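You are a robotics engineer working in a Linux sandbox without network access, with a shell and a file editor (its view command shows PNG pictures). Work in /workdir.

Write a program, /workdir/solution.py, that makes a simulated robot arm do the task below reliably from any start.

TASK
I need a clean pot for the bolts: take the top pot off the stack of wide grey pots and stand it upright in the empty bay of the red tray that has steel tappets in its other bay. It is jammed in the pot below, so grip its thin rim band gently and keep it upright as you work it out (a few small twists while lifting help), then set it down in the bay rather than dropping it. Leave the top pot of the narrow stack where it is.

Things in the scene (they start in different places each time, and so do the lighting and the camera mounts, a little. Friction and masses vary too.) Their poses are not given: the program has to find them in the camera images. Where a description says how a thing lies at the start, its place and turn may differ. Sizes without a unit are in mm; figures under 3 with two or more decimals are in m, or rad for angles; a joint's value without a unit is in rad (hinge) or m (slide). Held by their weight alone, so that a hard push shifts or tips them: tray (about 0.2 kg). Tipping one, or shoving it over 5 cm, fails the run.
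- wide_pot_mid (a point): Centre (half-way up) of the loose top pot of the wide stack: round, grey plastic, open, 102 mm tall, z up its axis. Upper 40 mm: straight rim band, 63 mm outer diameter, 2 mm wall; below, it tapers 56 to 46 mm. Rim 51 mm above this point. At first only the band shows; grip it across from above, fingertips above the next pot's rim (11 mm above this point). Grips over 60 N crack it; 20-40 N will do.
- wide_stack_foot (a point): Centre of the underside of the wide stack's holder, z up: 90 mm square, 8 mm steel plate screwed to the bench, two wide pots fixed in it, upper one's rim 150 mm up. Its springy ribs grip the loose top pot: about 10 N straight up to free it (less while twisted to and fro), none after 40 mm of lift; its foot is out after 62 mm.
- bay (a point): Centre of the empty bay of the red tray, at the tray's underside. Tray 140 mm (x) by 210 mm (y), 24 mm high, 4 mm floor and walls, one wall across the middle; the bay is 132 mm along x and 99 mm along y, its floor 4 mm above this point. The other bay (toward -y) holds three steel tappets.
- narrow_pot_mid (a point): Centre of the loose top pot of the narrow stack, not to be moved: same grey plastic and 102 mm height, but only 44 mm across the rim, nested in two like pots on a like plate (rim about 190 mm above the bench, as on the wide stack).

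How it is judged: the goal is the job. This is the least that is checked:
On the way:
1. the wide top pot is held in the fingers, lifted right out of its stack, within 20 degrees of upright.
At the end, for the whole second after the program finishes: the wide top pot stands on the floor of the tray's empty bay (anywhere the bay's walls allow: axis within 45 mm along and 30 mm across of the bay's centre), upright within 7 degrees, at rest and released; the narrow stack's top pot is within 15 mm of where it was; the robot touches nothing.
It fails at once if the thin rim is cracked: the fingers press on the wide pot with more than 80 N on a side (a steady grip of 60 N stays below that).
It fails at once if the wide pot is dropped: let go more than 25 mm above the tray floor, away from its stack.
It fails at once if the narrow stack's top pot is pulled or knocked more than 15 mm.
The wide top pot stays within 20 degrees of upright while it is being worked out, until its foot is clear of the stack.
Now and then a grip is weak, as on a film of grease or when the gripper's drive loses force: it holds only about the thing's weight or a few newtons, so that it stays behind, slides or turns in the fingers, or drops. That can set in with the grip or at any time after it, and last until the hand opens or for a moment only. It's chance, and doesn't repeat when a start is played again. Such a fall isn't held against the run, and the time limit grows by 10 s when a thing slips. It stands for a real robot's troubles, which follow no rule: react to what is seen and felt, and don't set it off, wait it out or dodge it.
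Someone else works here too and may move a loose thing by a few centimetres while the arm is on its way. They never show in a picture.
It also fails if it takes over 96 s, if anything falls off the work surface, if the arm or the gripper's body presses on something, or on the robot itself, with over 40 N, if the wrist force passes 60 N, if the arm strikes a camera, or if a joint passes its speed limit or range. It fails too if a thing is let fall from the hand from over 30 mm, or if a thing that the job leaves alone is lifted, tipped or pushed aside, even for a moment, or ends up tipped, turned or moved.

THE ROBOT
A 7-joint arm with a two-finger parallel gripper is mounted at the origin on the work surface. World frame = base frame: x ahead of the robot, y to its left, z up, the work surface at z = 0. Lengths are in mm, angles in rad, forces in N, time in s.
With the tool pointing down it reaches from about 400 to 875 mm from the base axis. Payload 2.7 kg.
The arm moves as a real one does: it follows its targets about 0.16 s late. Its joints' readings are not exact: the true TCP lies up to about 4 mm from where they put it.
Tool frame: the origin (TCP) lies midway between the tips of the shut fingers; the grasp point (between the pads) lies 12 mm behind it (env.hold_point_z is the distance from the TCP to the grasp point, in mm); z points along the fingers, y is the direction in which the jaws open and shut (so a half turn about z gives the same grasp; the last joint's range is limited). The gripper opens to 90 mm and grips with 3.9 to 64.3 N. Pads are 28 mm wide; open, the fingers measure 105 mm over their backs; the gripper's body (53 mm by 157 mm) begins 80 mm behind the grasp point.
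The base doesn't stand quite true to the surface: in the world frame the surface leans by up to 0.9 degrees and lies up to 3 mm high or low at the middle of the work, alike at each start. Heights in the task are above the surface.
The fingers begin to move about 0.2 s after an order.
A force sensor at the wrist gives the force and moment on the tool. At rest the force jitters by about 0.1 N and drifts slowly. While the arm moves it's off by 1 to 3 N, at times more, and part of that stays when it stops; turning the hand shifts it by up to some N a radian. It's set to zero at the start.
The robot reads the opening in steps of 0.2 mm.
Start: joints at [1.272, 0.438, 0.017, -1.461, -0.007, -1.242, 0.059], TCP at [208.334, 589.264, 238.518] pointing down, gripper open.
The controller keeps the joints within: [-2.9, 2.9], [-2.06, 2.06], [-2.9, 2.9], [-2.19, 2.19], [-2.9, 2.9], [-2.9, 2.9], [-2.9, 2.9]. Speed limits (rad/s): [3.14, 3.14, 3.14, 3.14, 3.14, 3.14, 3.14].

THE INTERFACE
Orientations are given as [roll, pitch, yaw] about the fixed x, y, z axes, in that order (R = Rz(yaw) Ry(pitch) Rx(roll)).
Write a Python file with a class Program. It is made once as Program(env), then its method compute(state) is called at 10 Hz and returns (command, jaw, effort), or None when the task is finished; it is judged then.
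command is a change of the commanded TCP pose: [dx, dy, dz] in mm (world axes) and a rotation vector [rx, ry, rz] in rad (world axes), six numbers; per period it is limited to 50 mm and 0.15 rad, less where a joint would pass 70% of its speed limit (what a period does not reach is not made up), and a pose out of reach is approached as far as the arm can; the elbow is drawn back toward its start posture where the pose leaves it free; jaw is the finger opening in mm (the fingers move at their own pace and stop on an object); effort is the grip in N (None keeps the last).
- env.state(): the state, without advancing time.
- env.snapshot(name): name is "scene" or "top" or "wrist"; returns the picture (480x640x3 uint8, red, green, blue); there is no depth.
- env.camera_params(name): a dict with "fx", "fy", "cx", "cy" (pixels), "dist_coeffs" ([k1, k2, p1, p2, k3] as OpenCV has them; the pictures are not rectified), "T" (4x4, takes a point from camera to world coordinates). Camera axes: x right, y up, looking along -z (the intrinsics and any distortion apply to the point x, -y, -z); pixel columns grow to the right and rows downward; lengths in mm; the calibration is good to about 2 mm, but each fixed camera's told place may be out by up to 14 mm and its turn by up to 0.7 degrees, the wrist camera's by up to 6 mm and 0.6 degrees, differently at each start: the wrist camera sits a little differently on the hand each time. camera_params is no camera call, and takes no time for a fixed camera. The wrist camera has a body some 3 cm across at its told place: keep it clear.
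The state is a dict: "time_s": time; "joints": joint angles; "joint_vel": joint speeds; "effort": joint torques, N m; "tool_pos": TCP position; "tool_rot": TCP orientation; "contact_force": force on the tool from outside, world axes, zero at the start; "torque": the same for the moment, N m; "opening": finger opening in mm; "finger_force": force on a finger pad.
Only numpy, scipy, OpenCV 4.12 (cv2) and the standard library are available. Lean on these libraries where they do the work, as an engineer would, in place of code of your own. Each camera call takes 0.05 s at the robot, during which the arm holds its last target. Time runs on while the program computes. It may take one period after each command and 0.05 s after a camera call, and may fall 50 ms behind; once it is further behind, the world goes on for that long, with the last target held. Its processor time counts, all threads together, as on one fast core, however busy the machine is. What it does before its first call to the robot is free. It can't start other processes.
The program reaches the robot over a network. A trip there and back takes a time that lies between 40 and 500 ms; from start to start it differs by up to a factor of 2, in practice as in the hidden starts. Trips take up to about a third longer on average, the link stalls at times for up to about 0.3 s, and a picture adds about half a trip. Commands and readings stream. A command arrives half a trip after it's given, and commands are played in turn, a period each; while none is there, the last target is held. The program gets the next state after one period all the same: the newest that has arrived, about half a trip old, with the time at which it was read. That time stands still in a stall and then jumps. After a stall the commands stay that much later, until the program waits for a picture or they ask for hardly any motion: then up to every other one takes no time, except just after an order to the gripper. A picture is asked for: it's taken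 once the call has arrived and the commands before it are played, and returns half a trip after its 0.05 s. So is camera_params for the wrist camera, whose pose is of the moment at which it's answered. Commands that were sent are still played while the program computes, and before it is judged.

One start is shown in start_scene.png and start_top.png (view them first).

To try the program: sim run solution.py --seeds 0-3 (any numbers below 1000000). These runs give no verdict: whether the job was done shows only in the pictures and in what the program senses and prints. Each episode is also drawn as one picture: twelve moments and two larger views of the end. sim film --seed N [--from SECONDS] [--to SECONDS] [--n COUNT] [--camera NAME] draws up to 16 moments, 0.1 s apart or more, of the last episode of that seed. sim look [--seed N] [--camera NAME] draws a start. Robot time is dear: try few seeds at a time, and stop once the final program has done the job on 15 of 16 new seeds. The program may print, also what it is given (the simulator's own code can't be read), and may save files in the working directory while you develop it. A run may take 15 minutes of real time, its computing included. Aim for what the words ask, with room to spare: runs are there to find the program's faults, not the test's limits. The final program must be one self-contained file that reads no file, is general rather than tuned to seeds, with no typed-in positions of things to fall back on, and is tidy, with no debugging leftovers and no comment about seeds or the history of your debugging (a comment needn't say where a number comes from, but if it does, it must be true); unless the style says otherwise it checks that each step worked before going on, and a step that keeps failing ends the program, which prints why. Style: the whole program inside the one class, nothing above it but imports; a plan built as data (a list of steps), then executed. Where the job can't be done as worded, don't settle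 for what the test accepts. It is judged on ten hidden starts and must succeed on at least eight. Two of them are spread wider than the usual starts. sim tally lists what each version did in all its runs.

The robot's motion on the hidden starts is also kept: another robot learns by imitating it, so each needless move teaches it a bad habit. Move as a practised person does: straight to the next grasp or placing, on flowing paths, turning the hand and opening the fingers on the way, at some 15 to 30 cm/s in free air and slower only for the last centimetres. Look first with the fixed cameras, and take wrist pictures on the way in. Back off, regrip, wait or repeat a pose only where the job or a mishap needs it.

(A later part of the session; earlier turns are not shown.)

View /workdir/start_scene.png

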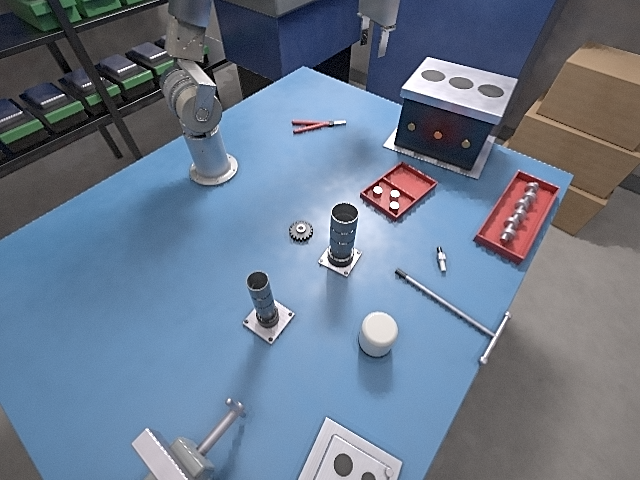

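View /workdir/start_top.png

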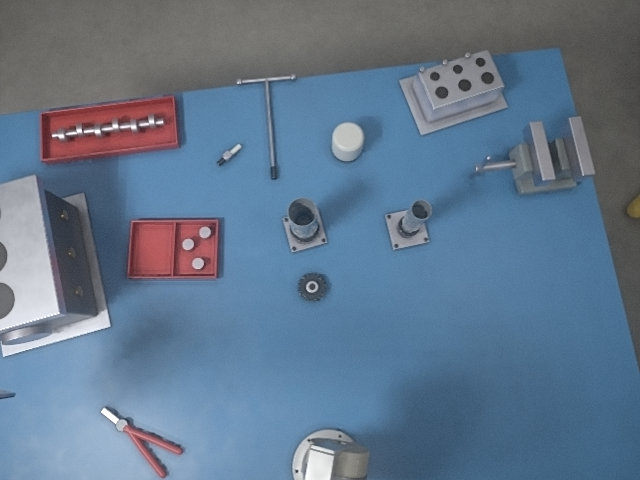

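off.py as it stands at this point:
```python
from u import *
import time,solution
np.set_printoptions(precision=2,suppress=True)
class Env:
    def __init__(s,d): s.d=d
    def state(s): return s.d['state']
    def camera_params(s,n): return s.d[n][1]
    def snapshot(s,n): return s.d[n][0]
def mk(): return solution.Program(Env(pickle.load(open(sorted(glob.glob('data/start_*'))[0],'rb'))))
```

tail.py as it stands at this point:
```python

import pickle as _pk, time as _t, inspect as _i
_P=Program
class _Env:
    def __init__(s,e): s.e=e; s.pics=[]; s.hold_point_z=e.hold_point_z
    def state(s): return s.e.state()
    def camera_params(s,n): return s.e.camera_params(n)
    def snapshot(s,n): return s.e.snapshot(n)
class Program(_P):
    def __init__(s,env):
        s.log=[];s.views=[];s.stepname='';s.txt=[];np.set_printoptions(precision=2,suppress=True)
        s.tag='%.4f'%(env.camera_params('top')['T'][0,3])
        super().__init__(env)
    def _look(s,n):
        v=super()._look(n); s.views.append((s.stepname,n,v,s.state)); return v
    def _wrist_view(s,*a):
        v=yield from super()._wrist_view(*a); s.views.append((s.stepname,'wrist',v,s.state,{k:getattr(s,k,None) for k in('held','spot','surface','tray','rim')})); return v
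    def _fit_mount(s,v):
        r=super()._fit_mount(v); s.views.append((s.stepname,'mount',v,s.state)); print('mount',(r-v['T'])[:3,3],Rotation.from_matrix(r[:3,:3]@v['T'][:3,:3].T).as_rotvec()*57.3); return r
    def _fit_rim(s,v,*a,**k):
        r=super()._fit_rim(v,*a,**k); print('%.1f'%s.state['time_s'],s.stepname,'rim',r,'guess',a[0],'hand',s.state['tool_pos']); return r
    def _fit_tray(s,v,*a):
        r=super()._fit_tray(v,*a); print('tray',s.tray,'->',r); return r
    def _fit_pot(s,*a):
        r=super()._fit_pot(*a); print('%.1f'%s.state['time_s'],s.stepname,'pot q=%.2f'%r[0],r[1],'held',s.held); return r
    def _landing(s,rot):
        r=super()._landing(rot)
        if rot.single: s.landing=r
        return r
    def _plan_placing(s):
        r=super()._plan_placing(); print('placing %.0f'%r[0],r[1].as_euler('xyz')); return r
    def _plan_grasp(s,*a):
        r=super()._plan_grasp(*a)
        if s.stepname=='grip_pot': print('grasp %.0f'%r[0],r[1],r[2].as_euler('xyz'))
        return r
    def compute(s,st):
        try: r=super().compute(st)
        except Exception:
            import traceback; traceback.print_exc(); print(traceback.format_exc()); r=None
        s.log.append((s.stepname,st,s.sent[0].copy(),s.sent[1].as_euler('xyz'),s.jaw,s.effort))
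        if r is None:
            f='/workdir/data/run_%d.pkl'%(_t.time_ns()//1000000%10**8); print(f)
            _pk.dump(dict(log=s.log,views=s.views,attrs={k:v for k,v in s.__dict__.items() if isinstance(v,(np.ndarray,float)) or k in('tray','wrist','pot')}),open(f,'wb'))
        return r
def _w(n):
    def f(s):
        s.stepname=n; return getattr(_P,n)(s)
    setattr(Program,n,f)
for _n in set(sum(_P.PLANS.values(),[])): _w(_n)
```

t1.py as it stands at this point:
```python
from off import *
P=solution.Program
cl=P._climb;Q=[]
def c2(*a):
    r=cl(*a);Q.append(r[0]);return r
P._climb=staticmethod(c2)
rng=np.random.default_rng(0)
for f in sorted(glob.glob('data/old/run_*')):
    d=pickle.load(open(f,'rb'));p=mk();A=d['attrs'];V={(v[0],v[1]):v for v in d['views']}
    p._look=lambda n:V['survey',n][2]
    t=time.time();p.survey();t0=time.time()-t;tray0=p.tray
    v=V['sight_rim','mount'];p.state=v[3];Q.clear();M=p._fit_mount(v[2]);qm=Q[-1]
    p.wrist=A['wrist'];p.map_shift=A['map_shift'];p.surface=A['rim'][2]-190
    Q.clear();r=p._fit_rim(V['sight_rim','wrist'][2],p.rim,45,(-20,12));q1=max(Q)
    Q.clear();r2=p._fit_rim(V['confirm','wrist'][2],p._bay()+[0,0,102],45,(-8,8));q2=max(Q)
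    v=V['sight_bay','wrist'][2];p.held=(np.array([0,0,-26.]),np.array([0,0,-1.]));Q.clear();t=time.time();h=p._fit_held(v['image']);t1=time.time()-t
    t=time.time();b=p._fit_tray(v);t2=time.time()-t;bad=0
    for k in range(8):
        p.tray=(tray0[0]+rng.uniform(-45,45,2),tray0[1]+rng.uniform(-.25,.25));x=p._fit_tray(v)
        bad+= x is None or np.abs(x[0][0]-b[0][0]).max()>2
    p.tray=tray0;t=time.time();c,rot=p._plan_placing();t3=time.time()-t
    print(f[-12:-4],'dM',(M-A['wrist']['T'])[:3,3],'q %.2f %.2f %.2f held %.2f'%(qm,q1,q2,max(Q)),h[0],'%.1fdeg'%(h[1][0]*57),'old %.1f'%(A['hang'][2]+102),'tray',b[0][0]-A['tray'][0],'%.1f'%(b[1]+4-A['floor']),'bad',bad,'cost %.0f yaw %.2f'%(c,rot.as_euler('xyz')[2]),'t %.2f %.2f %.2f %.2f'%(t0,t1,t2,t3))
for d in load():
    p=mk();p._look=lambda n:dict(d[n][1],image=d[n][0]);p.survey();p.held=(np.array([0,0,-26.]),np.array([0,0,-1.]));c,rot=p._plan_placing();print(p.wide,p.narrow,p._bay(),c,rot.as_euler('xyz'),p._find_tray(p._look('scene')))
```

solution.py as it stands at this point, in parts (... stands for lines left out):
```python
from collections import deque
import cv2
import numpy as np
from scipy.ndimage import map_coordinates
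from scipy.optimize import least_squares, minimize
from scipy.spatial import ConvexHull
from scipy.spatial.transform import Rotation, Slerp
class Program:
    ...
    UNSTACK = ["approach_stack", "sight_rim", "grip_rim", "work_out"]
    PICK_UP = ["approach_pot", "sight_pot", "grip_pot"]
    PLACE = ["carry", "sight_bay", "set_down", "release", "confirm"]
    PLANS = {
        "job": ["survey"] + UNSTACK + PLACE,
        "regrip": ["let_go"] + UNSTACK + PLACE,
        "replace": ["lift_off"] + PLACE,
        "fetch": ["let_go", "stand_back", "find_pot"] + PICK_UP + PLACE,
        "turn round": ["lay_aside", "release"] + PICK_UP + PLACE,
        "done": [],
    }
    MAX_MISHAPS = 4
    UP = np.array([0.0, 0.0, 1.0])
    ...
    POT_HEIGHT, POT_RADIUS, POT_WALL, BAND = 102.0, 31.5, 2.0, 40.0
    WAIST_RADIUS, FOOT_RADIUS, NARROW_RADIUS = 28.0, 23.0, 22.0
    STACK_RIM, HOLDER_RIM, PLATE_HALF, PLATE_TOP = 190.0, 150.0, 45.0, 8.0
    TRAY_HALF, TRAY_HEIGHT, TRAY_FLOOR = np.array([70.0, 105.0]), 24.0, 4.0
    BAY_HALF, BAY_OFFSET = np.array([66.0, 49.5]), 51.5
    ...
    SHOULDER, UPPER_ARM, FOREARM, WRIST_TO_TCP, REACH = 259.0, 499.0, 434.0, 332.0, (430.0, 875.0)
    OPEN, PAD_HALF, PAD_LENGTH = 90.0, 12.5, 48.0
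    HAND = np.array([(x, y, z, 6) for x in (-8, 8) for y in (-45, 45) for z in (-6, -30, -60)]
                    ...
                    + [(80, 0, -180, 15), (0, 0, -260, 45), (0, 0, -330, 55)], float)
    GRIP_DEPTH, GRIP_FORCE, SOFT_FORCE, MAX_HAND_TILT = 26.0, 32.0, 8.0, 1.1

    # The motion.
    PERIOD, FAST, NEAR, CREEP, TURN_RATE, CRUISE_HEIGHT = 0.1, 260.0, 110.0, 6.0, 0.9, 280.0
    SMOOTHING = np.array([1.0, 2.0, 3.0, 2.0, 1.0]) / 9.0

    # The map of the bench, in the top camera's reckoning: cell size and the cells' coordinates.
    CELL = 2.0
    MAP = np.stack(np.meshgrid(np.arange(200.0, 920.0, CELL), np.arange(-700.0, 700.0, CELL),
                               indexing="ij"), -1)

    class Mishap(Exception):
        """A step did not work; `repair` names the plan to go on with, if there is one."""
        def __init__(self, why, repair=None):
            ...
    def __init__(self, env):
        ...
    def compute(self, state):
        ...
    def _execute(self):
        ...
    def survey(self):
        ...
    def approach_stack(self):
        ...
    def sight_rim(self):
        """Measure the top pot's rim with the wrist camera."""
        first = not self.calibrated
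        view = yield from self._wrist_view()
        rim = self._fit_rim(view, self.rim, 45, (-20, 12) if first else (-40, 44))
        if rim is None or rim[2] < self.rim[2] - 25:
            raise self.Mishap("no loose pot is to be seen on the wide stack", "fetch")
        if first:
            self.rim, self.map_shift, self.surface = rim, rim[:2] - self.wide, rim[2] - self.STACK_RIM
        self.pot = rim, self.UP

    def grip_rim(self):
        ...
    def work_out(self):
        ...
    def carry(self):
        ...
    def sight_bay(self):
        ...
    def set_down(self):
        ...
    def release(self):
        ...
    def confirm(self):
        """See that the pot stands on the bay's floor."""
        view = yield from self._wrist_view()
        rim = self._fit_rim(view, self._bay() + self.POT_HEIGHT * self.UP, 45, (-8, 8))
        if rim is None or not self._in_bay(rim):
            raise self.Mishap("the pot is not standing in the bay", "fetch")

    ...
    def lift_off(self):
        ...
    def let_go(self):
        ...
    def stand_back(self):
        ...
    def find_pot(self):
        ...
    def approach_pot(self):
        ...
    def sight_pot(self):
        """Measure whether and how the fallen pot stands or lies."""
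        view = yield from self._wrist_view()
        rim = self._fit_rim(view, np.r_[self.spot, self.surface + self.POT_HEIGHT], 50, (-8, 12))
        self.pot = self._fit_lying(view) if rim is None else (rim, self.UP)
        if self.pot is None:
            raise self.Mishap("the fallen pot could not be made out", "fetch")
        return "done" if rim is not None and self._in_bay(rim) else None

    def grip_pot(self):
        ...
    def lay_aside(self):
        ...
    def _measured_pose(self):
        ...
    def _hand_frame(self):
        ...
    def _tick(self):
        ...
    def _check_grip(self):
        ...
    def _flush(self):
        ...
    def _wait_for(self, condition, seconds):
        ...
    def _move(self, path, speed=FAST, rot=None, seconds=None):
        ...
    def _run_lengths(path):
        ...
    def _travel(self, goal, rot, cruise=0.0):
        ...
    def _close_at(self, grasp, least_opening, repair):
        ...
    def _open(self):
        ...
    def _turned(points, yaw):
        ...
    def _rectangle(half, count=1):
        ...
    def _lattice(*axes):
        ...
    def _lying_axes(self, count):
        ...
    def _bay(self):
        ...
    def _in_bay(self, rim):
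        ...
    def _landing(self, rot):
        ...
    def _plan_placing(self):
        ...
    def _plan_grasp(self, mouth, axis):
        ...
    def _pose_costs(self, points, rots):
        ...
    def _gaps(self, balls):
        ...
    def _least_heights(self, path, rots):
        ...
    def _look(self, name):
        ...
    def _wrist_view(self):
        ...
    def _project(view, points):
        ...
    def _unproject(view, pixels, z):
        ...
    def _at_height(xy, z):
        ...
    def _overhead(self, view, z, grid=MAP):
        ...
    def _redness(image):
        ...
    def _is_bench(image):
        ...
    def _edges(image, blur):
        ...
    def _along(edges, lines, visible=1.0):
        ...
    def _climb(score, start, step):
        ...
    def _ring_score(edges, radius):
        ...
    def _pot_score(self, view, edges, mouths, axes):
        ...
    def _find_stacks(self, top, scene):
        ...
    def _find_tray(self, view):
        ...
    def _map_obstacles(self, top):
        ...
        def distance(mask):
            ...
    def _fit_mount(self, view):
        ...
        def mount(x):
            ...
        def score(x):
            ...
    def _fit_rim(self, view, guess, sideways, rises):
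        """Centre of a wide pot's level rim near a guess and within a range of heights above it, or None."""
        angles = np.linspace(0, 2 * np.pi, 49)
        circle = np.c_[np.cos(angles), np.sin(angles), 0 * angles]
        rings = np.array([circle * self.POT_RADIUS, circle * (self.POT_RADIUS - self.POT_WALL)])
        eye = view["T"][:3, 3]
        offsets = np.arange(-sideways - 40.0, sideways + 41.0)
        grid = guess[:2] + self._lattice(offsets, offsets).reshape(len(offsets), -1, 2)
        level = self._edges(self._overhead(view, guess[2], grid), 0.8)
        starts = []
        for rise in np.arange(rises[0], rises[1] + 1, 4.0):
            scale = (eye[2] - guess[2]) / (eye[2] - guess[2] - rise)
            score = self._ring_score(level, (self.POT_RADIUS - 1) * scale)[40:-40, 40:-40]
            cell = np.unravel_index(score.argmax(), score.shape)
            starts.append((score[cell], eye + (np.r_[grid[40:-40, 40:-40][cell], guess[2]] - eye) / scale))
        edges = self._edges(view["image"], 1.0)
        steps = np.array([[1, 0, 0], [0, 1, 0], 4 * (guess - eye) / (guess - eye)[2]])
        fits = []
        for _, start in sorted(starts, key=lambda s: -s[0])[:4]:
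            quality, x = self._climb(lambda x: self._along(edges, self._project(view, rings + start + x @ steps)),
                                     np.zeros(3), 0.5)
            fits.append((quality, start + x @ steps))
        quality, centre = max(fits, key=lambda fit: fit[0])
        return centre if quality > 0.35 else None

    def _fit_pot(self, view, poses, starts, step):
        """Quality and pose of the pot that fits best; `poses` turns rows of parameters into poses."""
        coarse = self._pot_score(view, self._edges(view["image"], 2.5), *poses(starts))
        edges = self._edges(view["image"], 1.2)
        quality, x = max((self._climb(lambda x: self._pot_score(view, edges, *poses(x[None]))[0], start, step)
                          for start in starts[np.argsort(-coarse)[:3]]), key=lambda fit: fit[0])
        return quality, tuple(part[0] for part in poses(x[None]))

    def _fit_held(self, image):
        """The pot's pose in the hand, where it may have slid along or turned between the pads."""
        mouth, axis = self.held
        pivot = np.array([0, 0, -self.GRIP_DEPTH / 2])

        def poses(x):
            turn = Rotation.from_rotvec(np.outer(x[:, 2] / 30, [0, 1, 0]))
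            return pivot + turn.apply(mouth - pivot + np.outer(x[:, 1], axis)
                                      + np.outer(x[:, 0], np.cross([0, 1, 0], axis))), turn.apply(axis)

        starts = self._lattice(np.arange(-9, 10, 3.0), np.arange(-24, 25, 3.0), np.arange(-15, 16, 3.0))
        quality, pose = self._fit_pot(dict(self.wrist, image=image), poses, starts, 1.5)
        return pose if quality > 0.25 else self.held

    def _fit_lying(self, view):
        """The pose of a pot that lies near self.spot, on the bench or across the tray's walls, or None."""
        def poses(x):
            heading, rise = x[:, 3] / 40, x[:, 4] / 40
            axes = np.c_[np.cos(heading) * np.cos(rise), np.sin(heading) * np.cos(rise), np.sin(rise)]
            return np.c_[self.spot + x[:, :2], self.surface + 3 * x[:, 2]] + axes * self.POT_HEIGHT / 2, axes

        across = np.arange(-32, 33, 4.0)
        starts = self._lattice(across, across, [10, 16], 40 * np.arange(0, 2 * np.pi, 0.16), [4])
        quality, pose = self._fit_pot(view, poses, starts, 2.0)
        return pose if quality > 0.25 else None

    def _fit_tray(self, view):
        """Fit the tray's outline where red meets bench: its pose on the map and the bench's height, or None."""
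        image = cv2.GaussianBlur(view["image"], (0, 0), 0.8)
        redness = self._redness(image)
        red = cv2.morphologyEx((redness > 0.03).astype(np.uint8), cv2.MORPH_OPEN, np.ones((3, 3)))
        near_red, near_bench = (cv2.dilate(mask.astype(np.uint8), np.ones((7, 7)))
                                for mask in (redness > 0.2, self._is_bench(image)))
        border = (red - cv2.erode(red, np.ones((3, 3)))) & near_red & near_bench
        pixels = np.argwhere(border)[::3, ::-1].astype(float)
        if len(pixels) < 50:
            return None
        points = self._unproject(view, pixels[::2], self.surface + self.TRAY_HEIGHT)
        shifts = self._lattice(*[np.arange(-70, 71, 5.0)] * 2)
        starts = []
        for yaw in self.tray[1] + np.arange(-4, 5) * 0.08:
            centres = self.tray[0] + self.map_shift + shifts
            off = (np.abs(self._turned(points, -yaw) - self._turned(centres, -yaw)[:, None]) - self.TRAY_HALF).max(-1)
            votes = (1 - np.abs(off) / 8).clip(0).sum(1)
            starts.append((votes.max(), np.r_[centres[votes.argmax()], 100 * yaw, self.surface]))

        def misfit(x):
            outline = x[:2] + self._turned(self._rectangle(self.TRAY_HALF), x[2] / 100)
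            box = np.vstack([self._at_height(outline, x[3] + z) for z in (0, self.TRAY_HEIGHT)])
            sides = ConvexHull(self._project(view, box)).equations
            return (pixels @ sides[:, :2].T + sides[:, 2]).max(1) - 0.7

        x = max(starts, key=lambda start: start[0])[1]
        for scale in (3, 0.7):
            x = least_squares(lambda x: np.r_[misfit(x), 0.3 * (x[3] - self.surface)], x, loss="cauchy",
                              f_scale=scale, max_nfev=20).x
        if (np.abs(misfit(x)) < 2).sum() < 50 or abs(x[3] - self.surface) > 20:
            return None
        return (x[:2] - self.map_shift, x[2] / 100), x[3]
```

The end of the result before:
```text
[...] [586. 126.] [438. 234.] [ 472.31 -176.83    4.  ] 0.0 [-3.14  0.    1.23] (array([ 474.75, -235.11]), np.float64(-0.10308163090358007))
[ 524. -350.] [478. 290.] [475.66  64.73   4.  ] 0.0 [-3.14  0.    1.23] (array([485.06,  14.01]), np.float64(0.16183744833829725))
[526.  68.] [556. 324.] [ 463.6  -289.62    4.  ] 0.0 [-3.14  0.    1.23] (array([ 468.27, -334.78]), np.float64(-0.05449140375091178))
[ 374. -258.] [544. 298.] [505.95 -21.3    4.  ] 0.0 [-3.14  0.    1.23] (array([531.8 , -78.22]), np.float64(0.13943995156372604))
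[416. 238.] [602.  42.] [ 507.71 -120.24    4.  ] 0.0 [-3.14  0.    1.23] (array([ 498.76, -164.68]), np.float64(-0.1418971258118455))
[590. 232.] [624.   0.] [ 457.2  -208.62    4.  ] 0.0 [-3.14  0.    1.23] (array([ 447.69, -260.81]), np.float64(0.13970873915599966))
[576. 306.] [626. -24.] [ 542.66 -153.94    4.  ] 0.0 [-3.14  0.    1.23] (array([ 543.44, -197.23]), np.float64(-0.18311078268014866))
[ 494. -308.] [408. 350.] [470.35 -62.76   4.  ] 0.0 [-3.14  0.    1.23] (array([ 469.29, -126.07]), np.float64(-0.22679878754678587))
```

```bash
cd /workdir; python3 - <<'E'
import re
s=open('solution.py').read()
a=s.index('    def _fit_pot(');b=s.index('    def _fit_tray(')
s=s[:a]+'''    def _fit_held(self, image):
        """The pot's pose in the hand, where it may have slid or turned; unchanged if its rim can't be seen."""
        mouth, axis = self.held
        pivot, sight = np.array([0, 0, -self.GRIP_DEPTH / 2]), self.wrist["T"][:3, 3] - mouth
        if sight @ axis < 0.7 * np.linalg.norm(sight):
            return self.held
        best, pose = self.RIM_SEEN, self.held
        for tilt in sorted(np.arange(-7, 8) * 0.07, key=abs):
            turn = Rotation.from_rotvec([0, tilt, 0])
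            level = Rotation.from_euler("y", -np.arctan2(*turn.apply(axis)[[0, 2]]))
            view = dict(self.wrist, image=image, T=level.as_matrix() @ self.wrist["T"][:3])
            quality, rim = self._fit_rim(view, level.apply(pivot + turn.apply(mouth - pivot)), 12, (-24, 20))
            if quality > best:
                best, pose = quality, (level.inv().apply(rim), turn.apply(axis))
            if best > self.RIM_SHARP:
                break
        return pose

    def _fit_lying(self, view):
        """The pose of a pot that lies near self.spot, on the bench or across the tray's walls, or None."""
        def poses(x):
            heading, rise = x[:, 3] / 40, x[:, 4] / 40
            axes = np.c_[np.cos(heading) * np.cos(rise), np.sin(heading) * np.cos(rise), np.sin(rise)]
            return np.c_[self.spot + x[:, :2], self.surface + 3 * x[:, 2]] + axes * self.POT_HEIGHT / 2, axes

        across = np.arange(-32, 33, 4.0)
        starts = self._lattice(across, across, [10, 16], 40 * np.arange(0, 2 * np.pi, 0.16), [4])
        coarse = self._pot_score(view, self._edges(view["image"], 3.0), *poses(starts))
        edges = self._edges(view["image"], 1.5)
        quality, x = max((self._climb(lambda x: self._pot_score(view, edges, *poses(x[None]))[0], start, 2.0)
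                          for start in starts[np.argsort(-coarse)[:6]]), key=lambda fit: fit[0])
        return tuple(part[0] for part in poses(x[None])) if quality > 0.25 else None

'''+s[b:]
s=s.replace('''        quality, centre = max(fits, key=lambda fit: fit[0])
        return centre if quality > 0.35 else None
''','''        return max(fits, key=lambda fit: fit[0])
''')
s=s.replace('"""Centre of a wide pot\'s level rim near a guess and within a range of heights above it, or None."""','"""Quality and centre of the best level rim near a guess, within a range of heights above it."""')
s=s.replace('''        rim = self._fit_rim(view, self.rim, 45, (-20, 12) if first else (-40, 44))
        if rim is None or rim[2]''','''        quality, rim = self._fit_rim(view, self.rim, 45, (-20, 12) if first else (-40, 44))
        if quality < self.RIM_SEEN or rim[2]''')
s=s.replace('''        rim = self._fit_rim(view, self._bay() + self.POT_HEIGHT * self.UP, 45, (-8, 8))
        if rim is None or''','''        quality, rim = self._fit_rim(view, self._bay() + self.POT_HEIGHT * self.UP, 45, (-8, 8))
        if quality < self.RIM_SEEN or''')
s=s.replace('''        rim = self._fit_rim(view, np.r_[self.spot, self.surface + self.POT_HEIGHT], 50, (-8, 12))
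        self.pot = self._fit_lying(view) if rim is None else (rim, self.UP)
''','''        quality, rim = self._fit_rim(view, np.r_[self.spot, self.surface + self.POT_HEIGHT], 50, (-8, 12))
        standing = quality > self.RIM_SEEN
        self.pot = (rim, self.UP) if standing else self._fit_lying(view)
''')
s=s.replace('if rim is not None and self._in_bay','if standing and self._in_bay')
s=s.replace('''    # The map of the bench''','''    # Edge-fit qualities above which a rim counts as seen, and as too sharp to be bettered.
    RIM_SEEN, RIM_SHARP = 0.4, 0.52

    # The map of the bench''')
open('solution.py','w').write(s)
s=open('tail.py').read()
s=s.replace("""    def _fit_pot(s,*a):
        r=super()._fit_pot(*a); print('%.1f'%s.state['time_s'],s.stepname,'pot q=%.2f'%r[0],r[1],'held',s.held); return r
""","""    def _fit_lying(s,*a):
        r=super()._fit_lying(*a); print('%.1f'%s.state['time_s'],'lying',r,'spot',s.spot); return r
    def _fit_held(s,*a):
        s.quiet=True; r=super()._fit_held(*a); s.quiet=False; print('%.1f'%s.state['time_s'],'held',s.held,'->',r,'q %.2f'%getattr(s,'lastq',0)); return r
""")
s=s.replace("r=super()._fit_rim(v,*a,**k); print('%.1f'%s.state['time_s'],s.stepname,'rim',r,'guess',a[0],'hand',s.state['tool_pos']); return r","r=super()._fit_rim(v,*a,**k); s.lastq=r[0]\n        if not getattr(s,'quiet',0): print('%.1f'%s.state['time_s'],s.stepname,'rim q %.2f'%r[0],r[1],'guess',a[0])\n        return r")
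open('tail.py','w').write(s)
s=open('t1.py').read()
s=s.replace("for d in load():","ims=[]\nfor d in load():")
s=s.replace(";print(p.wide,p.narrow,p._bay(),c,rot.as_euler('xyz'),p._find_tray(p._look('scene')))","""
    im=p._overhead(p.first_top,0).copy()
    for k,(h,m,D) in enumerate(p.obstacles): im[D<0]=im[D<0]//2+np.array([(0,120,0),(120,120,0),(120,0,120)][k],'u1')
    ims.append(im[::-1,::-1,::-1])
cv2.imwrite('pics/z.png',np.vstack([np.hstack(ims[i:i+3]) for i in range(0,12,3)]))""")
open('t1.py','w').write(s)
E
python3 t1.py
```

View /workdir/pics/z.png

```text
17602809 dM [ 0.   -0.02  0.  ] q 0.82 0.65 0.77 held 0.61 [  0.8   -0.01 -30.82] 0.0deg old 30.5 tray [-0.33 -0.96] -2.8 bad 0 cost 0 yaw 1.23 t 0.20 0.05 0.08 0.00
17603800 dM [-0.15  0.01  0.03] q 0.73 0.73 0.75 held 0.58 [ -1.1    0.13 -30.04] 0.0deg old 30.1 tray [-0.3  -0.96] -3.1 bad 0 cost 0 yaw 1.23 t 0.18 0.05 0.06 0.00
17609662 dM [ 0.42 -0.25 -0.2 ] q 0.77 0.73 0.77 held 0.63 [  0.79   0.07 -27.4 ] 0.0deg old 27.6 tray [-0.33 -0.98] -3.2 bad 0 cost 0 yaw 1.23 t 0.19 0.05 0.06 0.00
17788441 dM [ 0.47 -0.04  0.79] q 0.76 0.75 0.82 held 0.52 [ -2.4   -0.25 -34.39] 0.0deg old 34.4 tray [-0.05 -0.16] -0.5 bad 0 cost 0 yaw 1.23 t 0.18 0.05 0.08 0.00
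17789632 dM [0.26 0.44 0.24] q 0.66 0.70 0.75 held 0.54 [ -2.89   0.07 -27.79] 0.0deg old 27.8 tray [-0.04 -0.16] -0.6 bad 0 cost 0 yaw 1.23 t 0.18 0.05 0.07 0.00
17792093 dM [-0.21 -0.19  0.33] q 0.72 0.65 0.76 held 0.51 [ -1.22   0.22 -34.73] 0.0deg old 30.9 tray [-0.06 -0.15] -0.4 bad 0 cost 0 yaw 1.23 t 0.17 0.66 0.07 0.00
17793642 dM [-0.08 -0.09 -0.09] q 0.80 0.69 0.73 held 0.49 [  1.35  -0.06 -34.28] -4.0deg old 31.6 tray [-0.06 -0.16] -0.5 bad 0 cost 0 yaw 1.23 t 0.18 0.67 0.06 0.00
17811723 dM [ 0.02 -0.02 -0.03] q 0.84 0.72 0.74 held 0.51 [  0.95  -0.16 -36.99] -4.0deg old 32.9 tray [-0.07 -0.16] -0.5 bad 0 cost 0 yaw 1.23 t 0.18 0.70 0.06 0.00
17814929 dM [-0.22  0.36 -0.12] q 0.74 0.70 0.75 held 0.54 [  0.93  -0.42 -29.42] 0.0deg old 31.4 tray [ 0.01 -0.17] -0.5 bad 0 cost 0 yaw 1.23 t 0.19 0.05 0.07 0.00
17817138 dM [-0.31 -0.19 -0.05] q 0.76 0.76 0.75 held 0.54 [ -0.41  -0.03 -28.96] 0.0deg old 28.7 tray [-0.07 -0.15] -0.5 bad 0 cost 0 yaw 1.23 t 0.19 0.04 0.06 0.00
17818443 dM [-0.3   0.2  -0.16] q 0.79 0.75 0.78 held 0.59 [ -1.71   0.33 -34.11] 0.0deg old 33.8 tray [-0.08 -0.13] -0.2 bad 0 cost 0 yaw 1.23 t 0.19 0.05 0.07 0.00
17837976 dM [ 0.07  0.02 -0.02] q 0.74 0.69 0.72 held 0.54 [ -0.36   0.32 -30.  ] 0.0deg old 29.6 tray [-0.04 -0.16] -0.4 bad 0 cost 0 yaw 1.23 t 0.17 0.04 0.07 0.00
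17840247 dM [-0.08  0.17 -0.03] q 0.78 0.70 0.72 held 0.44 [  1.32   0.13 -33.14] 0.0deg old 32.8 tray [-0.05 -0.15] -0.3 bad 0 cost 0 yaw 1.23 t 0.18 0.68 0.07 0.00
```

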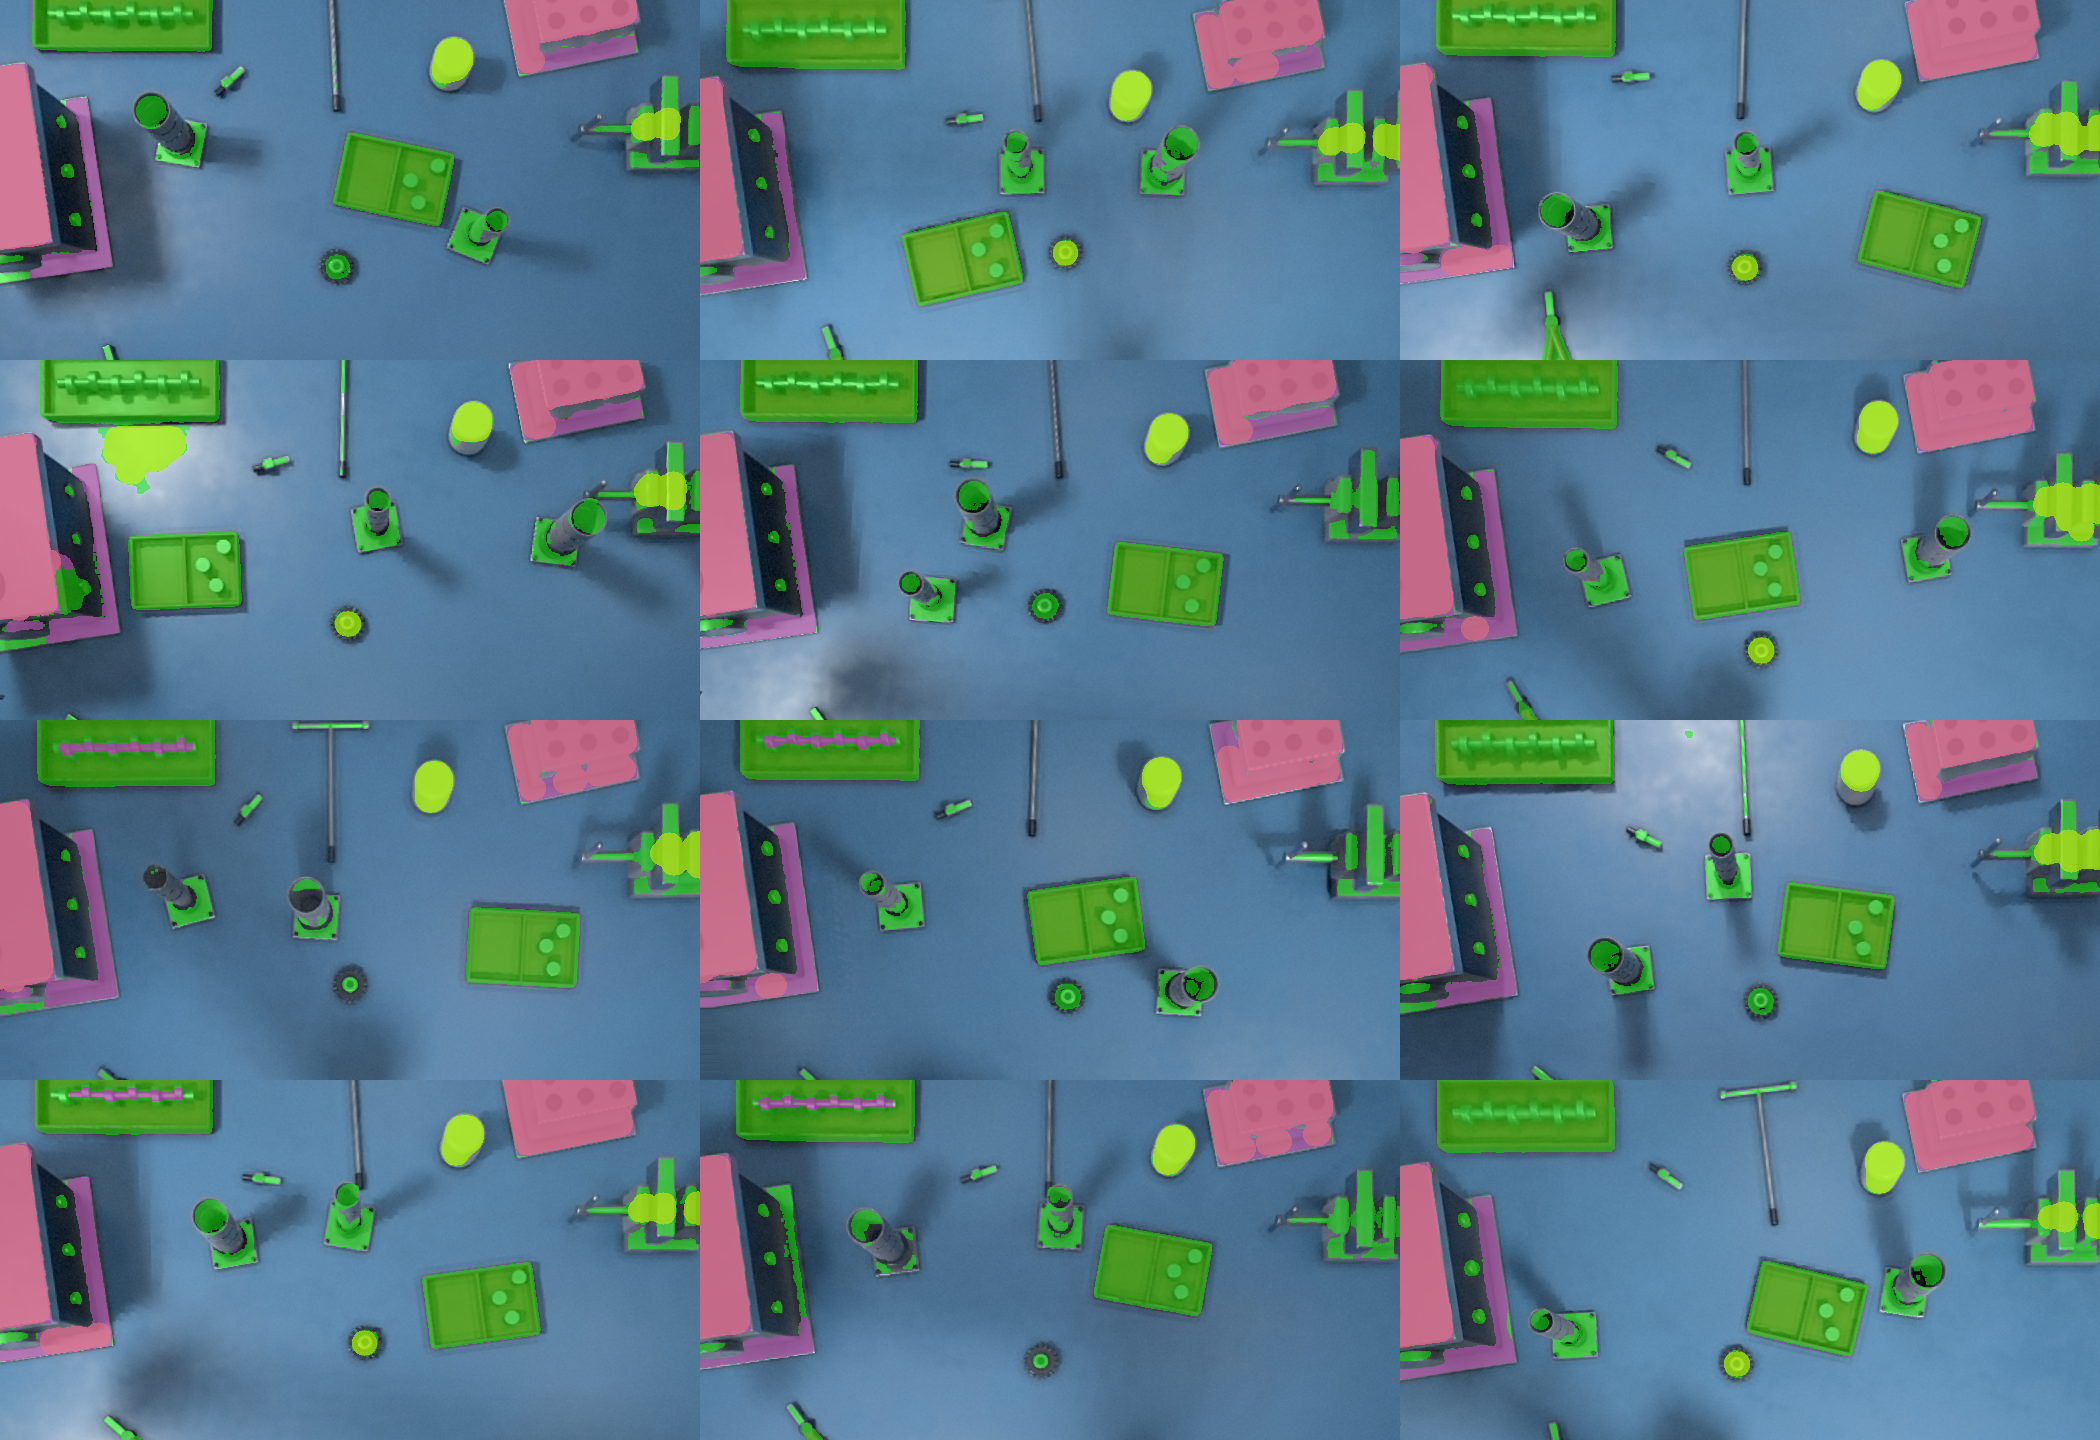

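```bash
cd /workdir; cat > t2.py <<'E'
from off import *
P=solution.Program;E=P._edges
for blur in (1.0,1.6):
 P._edges=staticmethod(lambda im,b:E(im,blur if b==1.0 else b))
 for f in sorted(glob.glob('data/old/run_*')):
    d=pickle.load(open(f,'rb'));p=mk();A=d['attrs'];V={(v[0],v[1]):v for v in d['views']}
    w=A['wrist'];o=[]
    for t in (-.28,-.14,-.07,0,.07,.14,.28):
        L=Rot.from_euler('y',np.pi+t);q,r=p._fit_rim(dict(w,image=V['sight_bay','wrist'][2]['image'],T=L.as_matrix()@w['T'][:3]),L.apply([0,0,-26]),12,(-24,20));o.append(q)
        if t==0:r0=L.inv().apply(r)
    print(blur,np.array(o),r0,'%.1f'%(A['hang'][2]+102))
E
python3 t2.py
```

```text
1.0 [0.48 0.52 0.61 0.61 0.53 0.51 0.47] [  0.8   -0.01 -30.82] 30.5
1.0 [0.42 0.52 0.57 0.58 0.52 0.49 0.4 ] [ -1.1    0.13 -30.04] 30.1
1.0 [0.39 0.48 0.55 0.63 0.59 0.51 0.45] [  0.79   0.07 -27.4 ] 27.6
1.0 [0.45 0.5  0.52 0.52 0.52 0.48 0.42] [ -2.4   -0.25 -34.39] 34.4
1.0 [0.42 0.49 0.52 0.54 0.5  0.45 0.4 ] [ -2.89   0.07 -27.79] 27.8
1.0 [0.39 0.46 0.48 0.51 0.47 0.44 0.33] [ -1.22   0.22 -34.73] 30.9
1.0 [0.43 0.47 0.49 0.49 0.46 0.42 0.39] [  0.2   -0.03 -32.09] 31.6
1.0 [0.46 0.49 0.51 0.5  0.46 0.43 0.4 ] [ -0.88   0.26 -33.32] 32.9
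1.0 [0.4  0.51 0.54 0.54 0.56 0.5  0.49] [  0.93  -0.42 -29.42] 31.4
1.0 [0.41 0.48 0.51 0.54 0.51 0.46 0.4 ] [ -0.41  -0.03 -28.96] 28.7
1.0 [0.44 0.53 0.57 0.59 0.56 0.48 0.44] [ -1.71   0.33 -34.11] 33.8
1.0 [0.39 0.48 0.52 0.54 0.5  0.44 0.4 ] [ -0.36   0.32 -30.  ] 29.6
1.0 [0.38 0.41 0.42 0.44 0.39 0.36 0.31] [  1.32   0.13 -33.14] 32.8
1.6 [0.5  0.61 0.66 0.65 0.59 0.59 0.56] [  0.86  -0.05 -30.71] 30.5
1.6 [0.48 0.59 0.62 0.62 0.59 0.56 0.49] [ -1.28   0.21 -29.59] 30.1
1.6 [0.43 0.57 0.64 0.66 0.63 0.56 0.51] [  0.83   0.06 -27.2 ] 27.6
1.6 [0.52 0.55 0.55 0.57 0.57 0.52 0.48] [ -3.28  -0.17 -31.99] 34.4
1.6 [0.5  0.58 0.59 0.58 0.53 0.51 0.48] [ -3.03   0.08 -27.53] 27.8
1.6 [0.47 0.52 0.52 0.54 0.51 0.5  0.4 ] [ -1.28   0.23 -34.7 ] 30.9
1.6 [0.48 0.54 0.53 0.52 0.5  0.49 0.45] [ -0.32   0.05 -30.38] 31.6
1.6 [0.54 0.54 0.53 0.52 0.5  0.48 0.46] [ -1.2    0.45 -32.65] 32.9
1.6 [0.47 0.57 0.63 0.63 0.63 0.57 0.55] [  0.39  -0.63 -27.24] 31.4
1.6 [0.46 0.56 0.57 0.58 0.56 0.53 0.46] [ -0.54   0.   -28.45] 28.7
1.6 [0.51 0.59 0.64 0.62 0.6  0.56 0.52] [ -2.06   0.37 -33.05] 33.8
1.6 [0.45 0.56 0.6  0.59 0.53 0.51 0.47] [ -0.27   0.21 -30.24] 29.6
1.6 [0.43 0.49 0.48 0.47 0.45 0.41 0.36] [  1.23   0.19 -32.92] 32.8
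```

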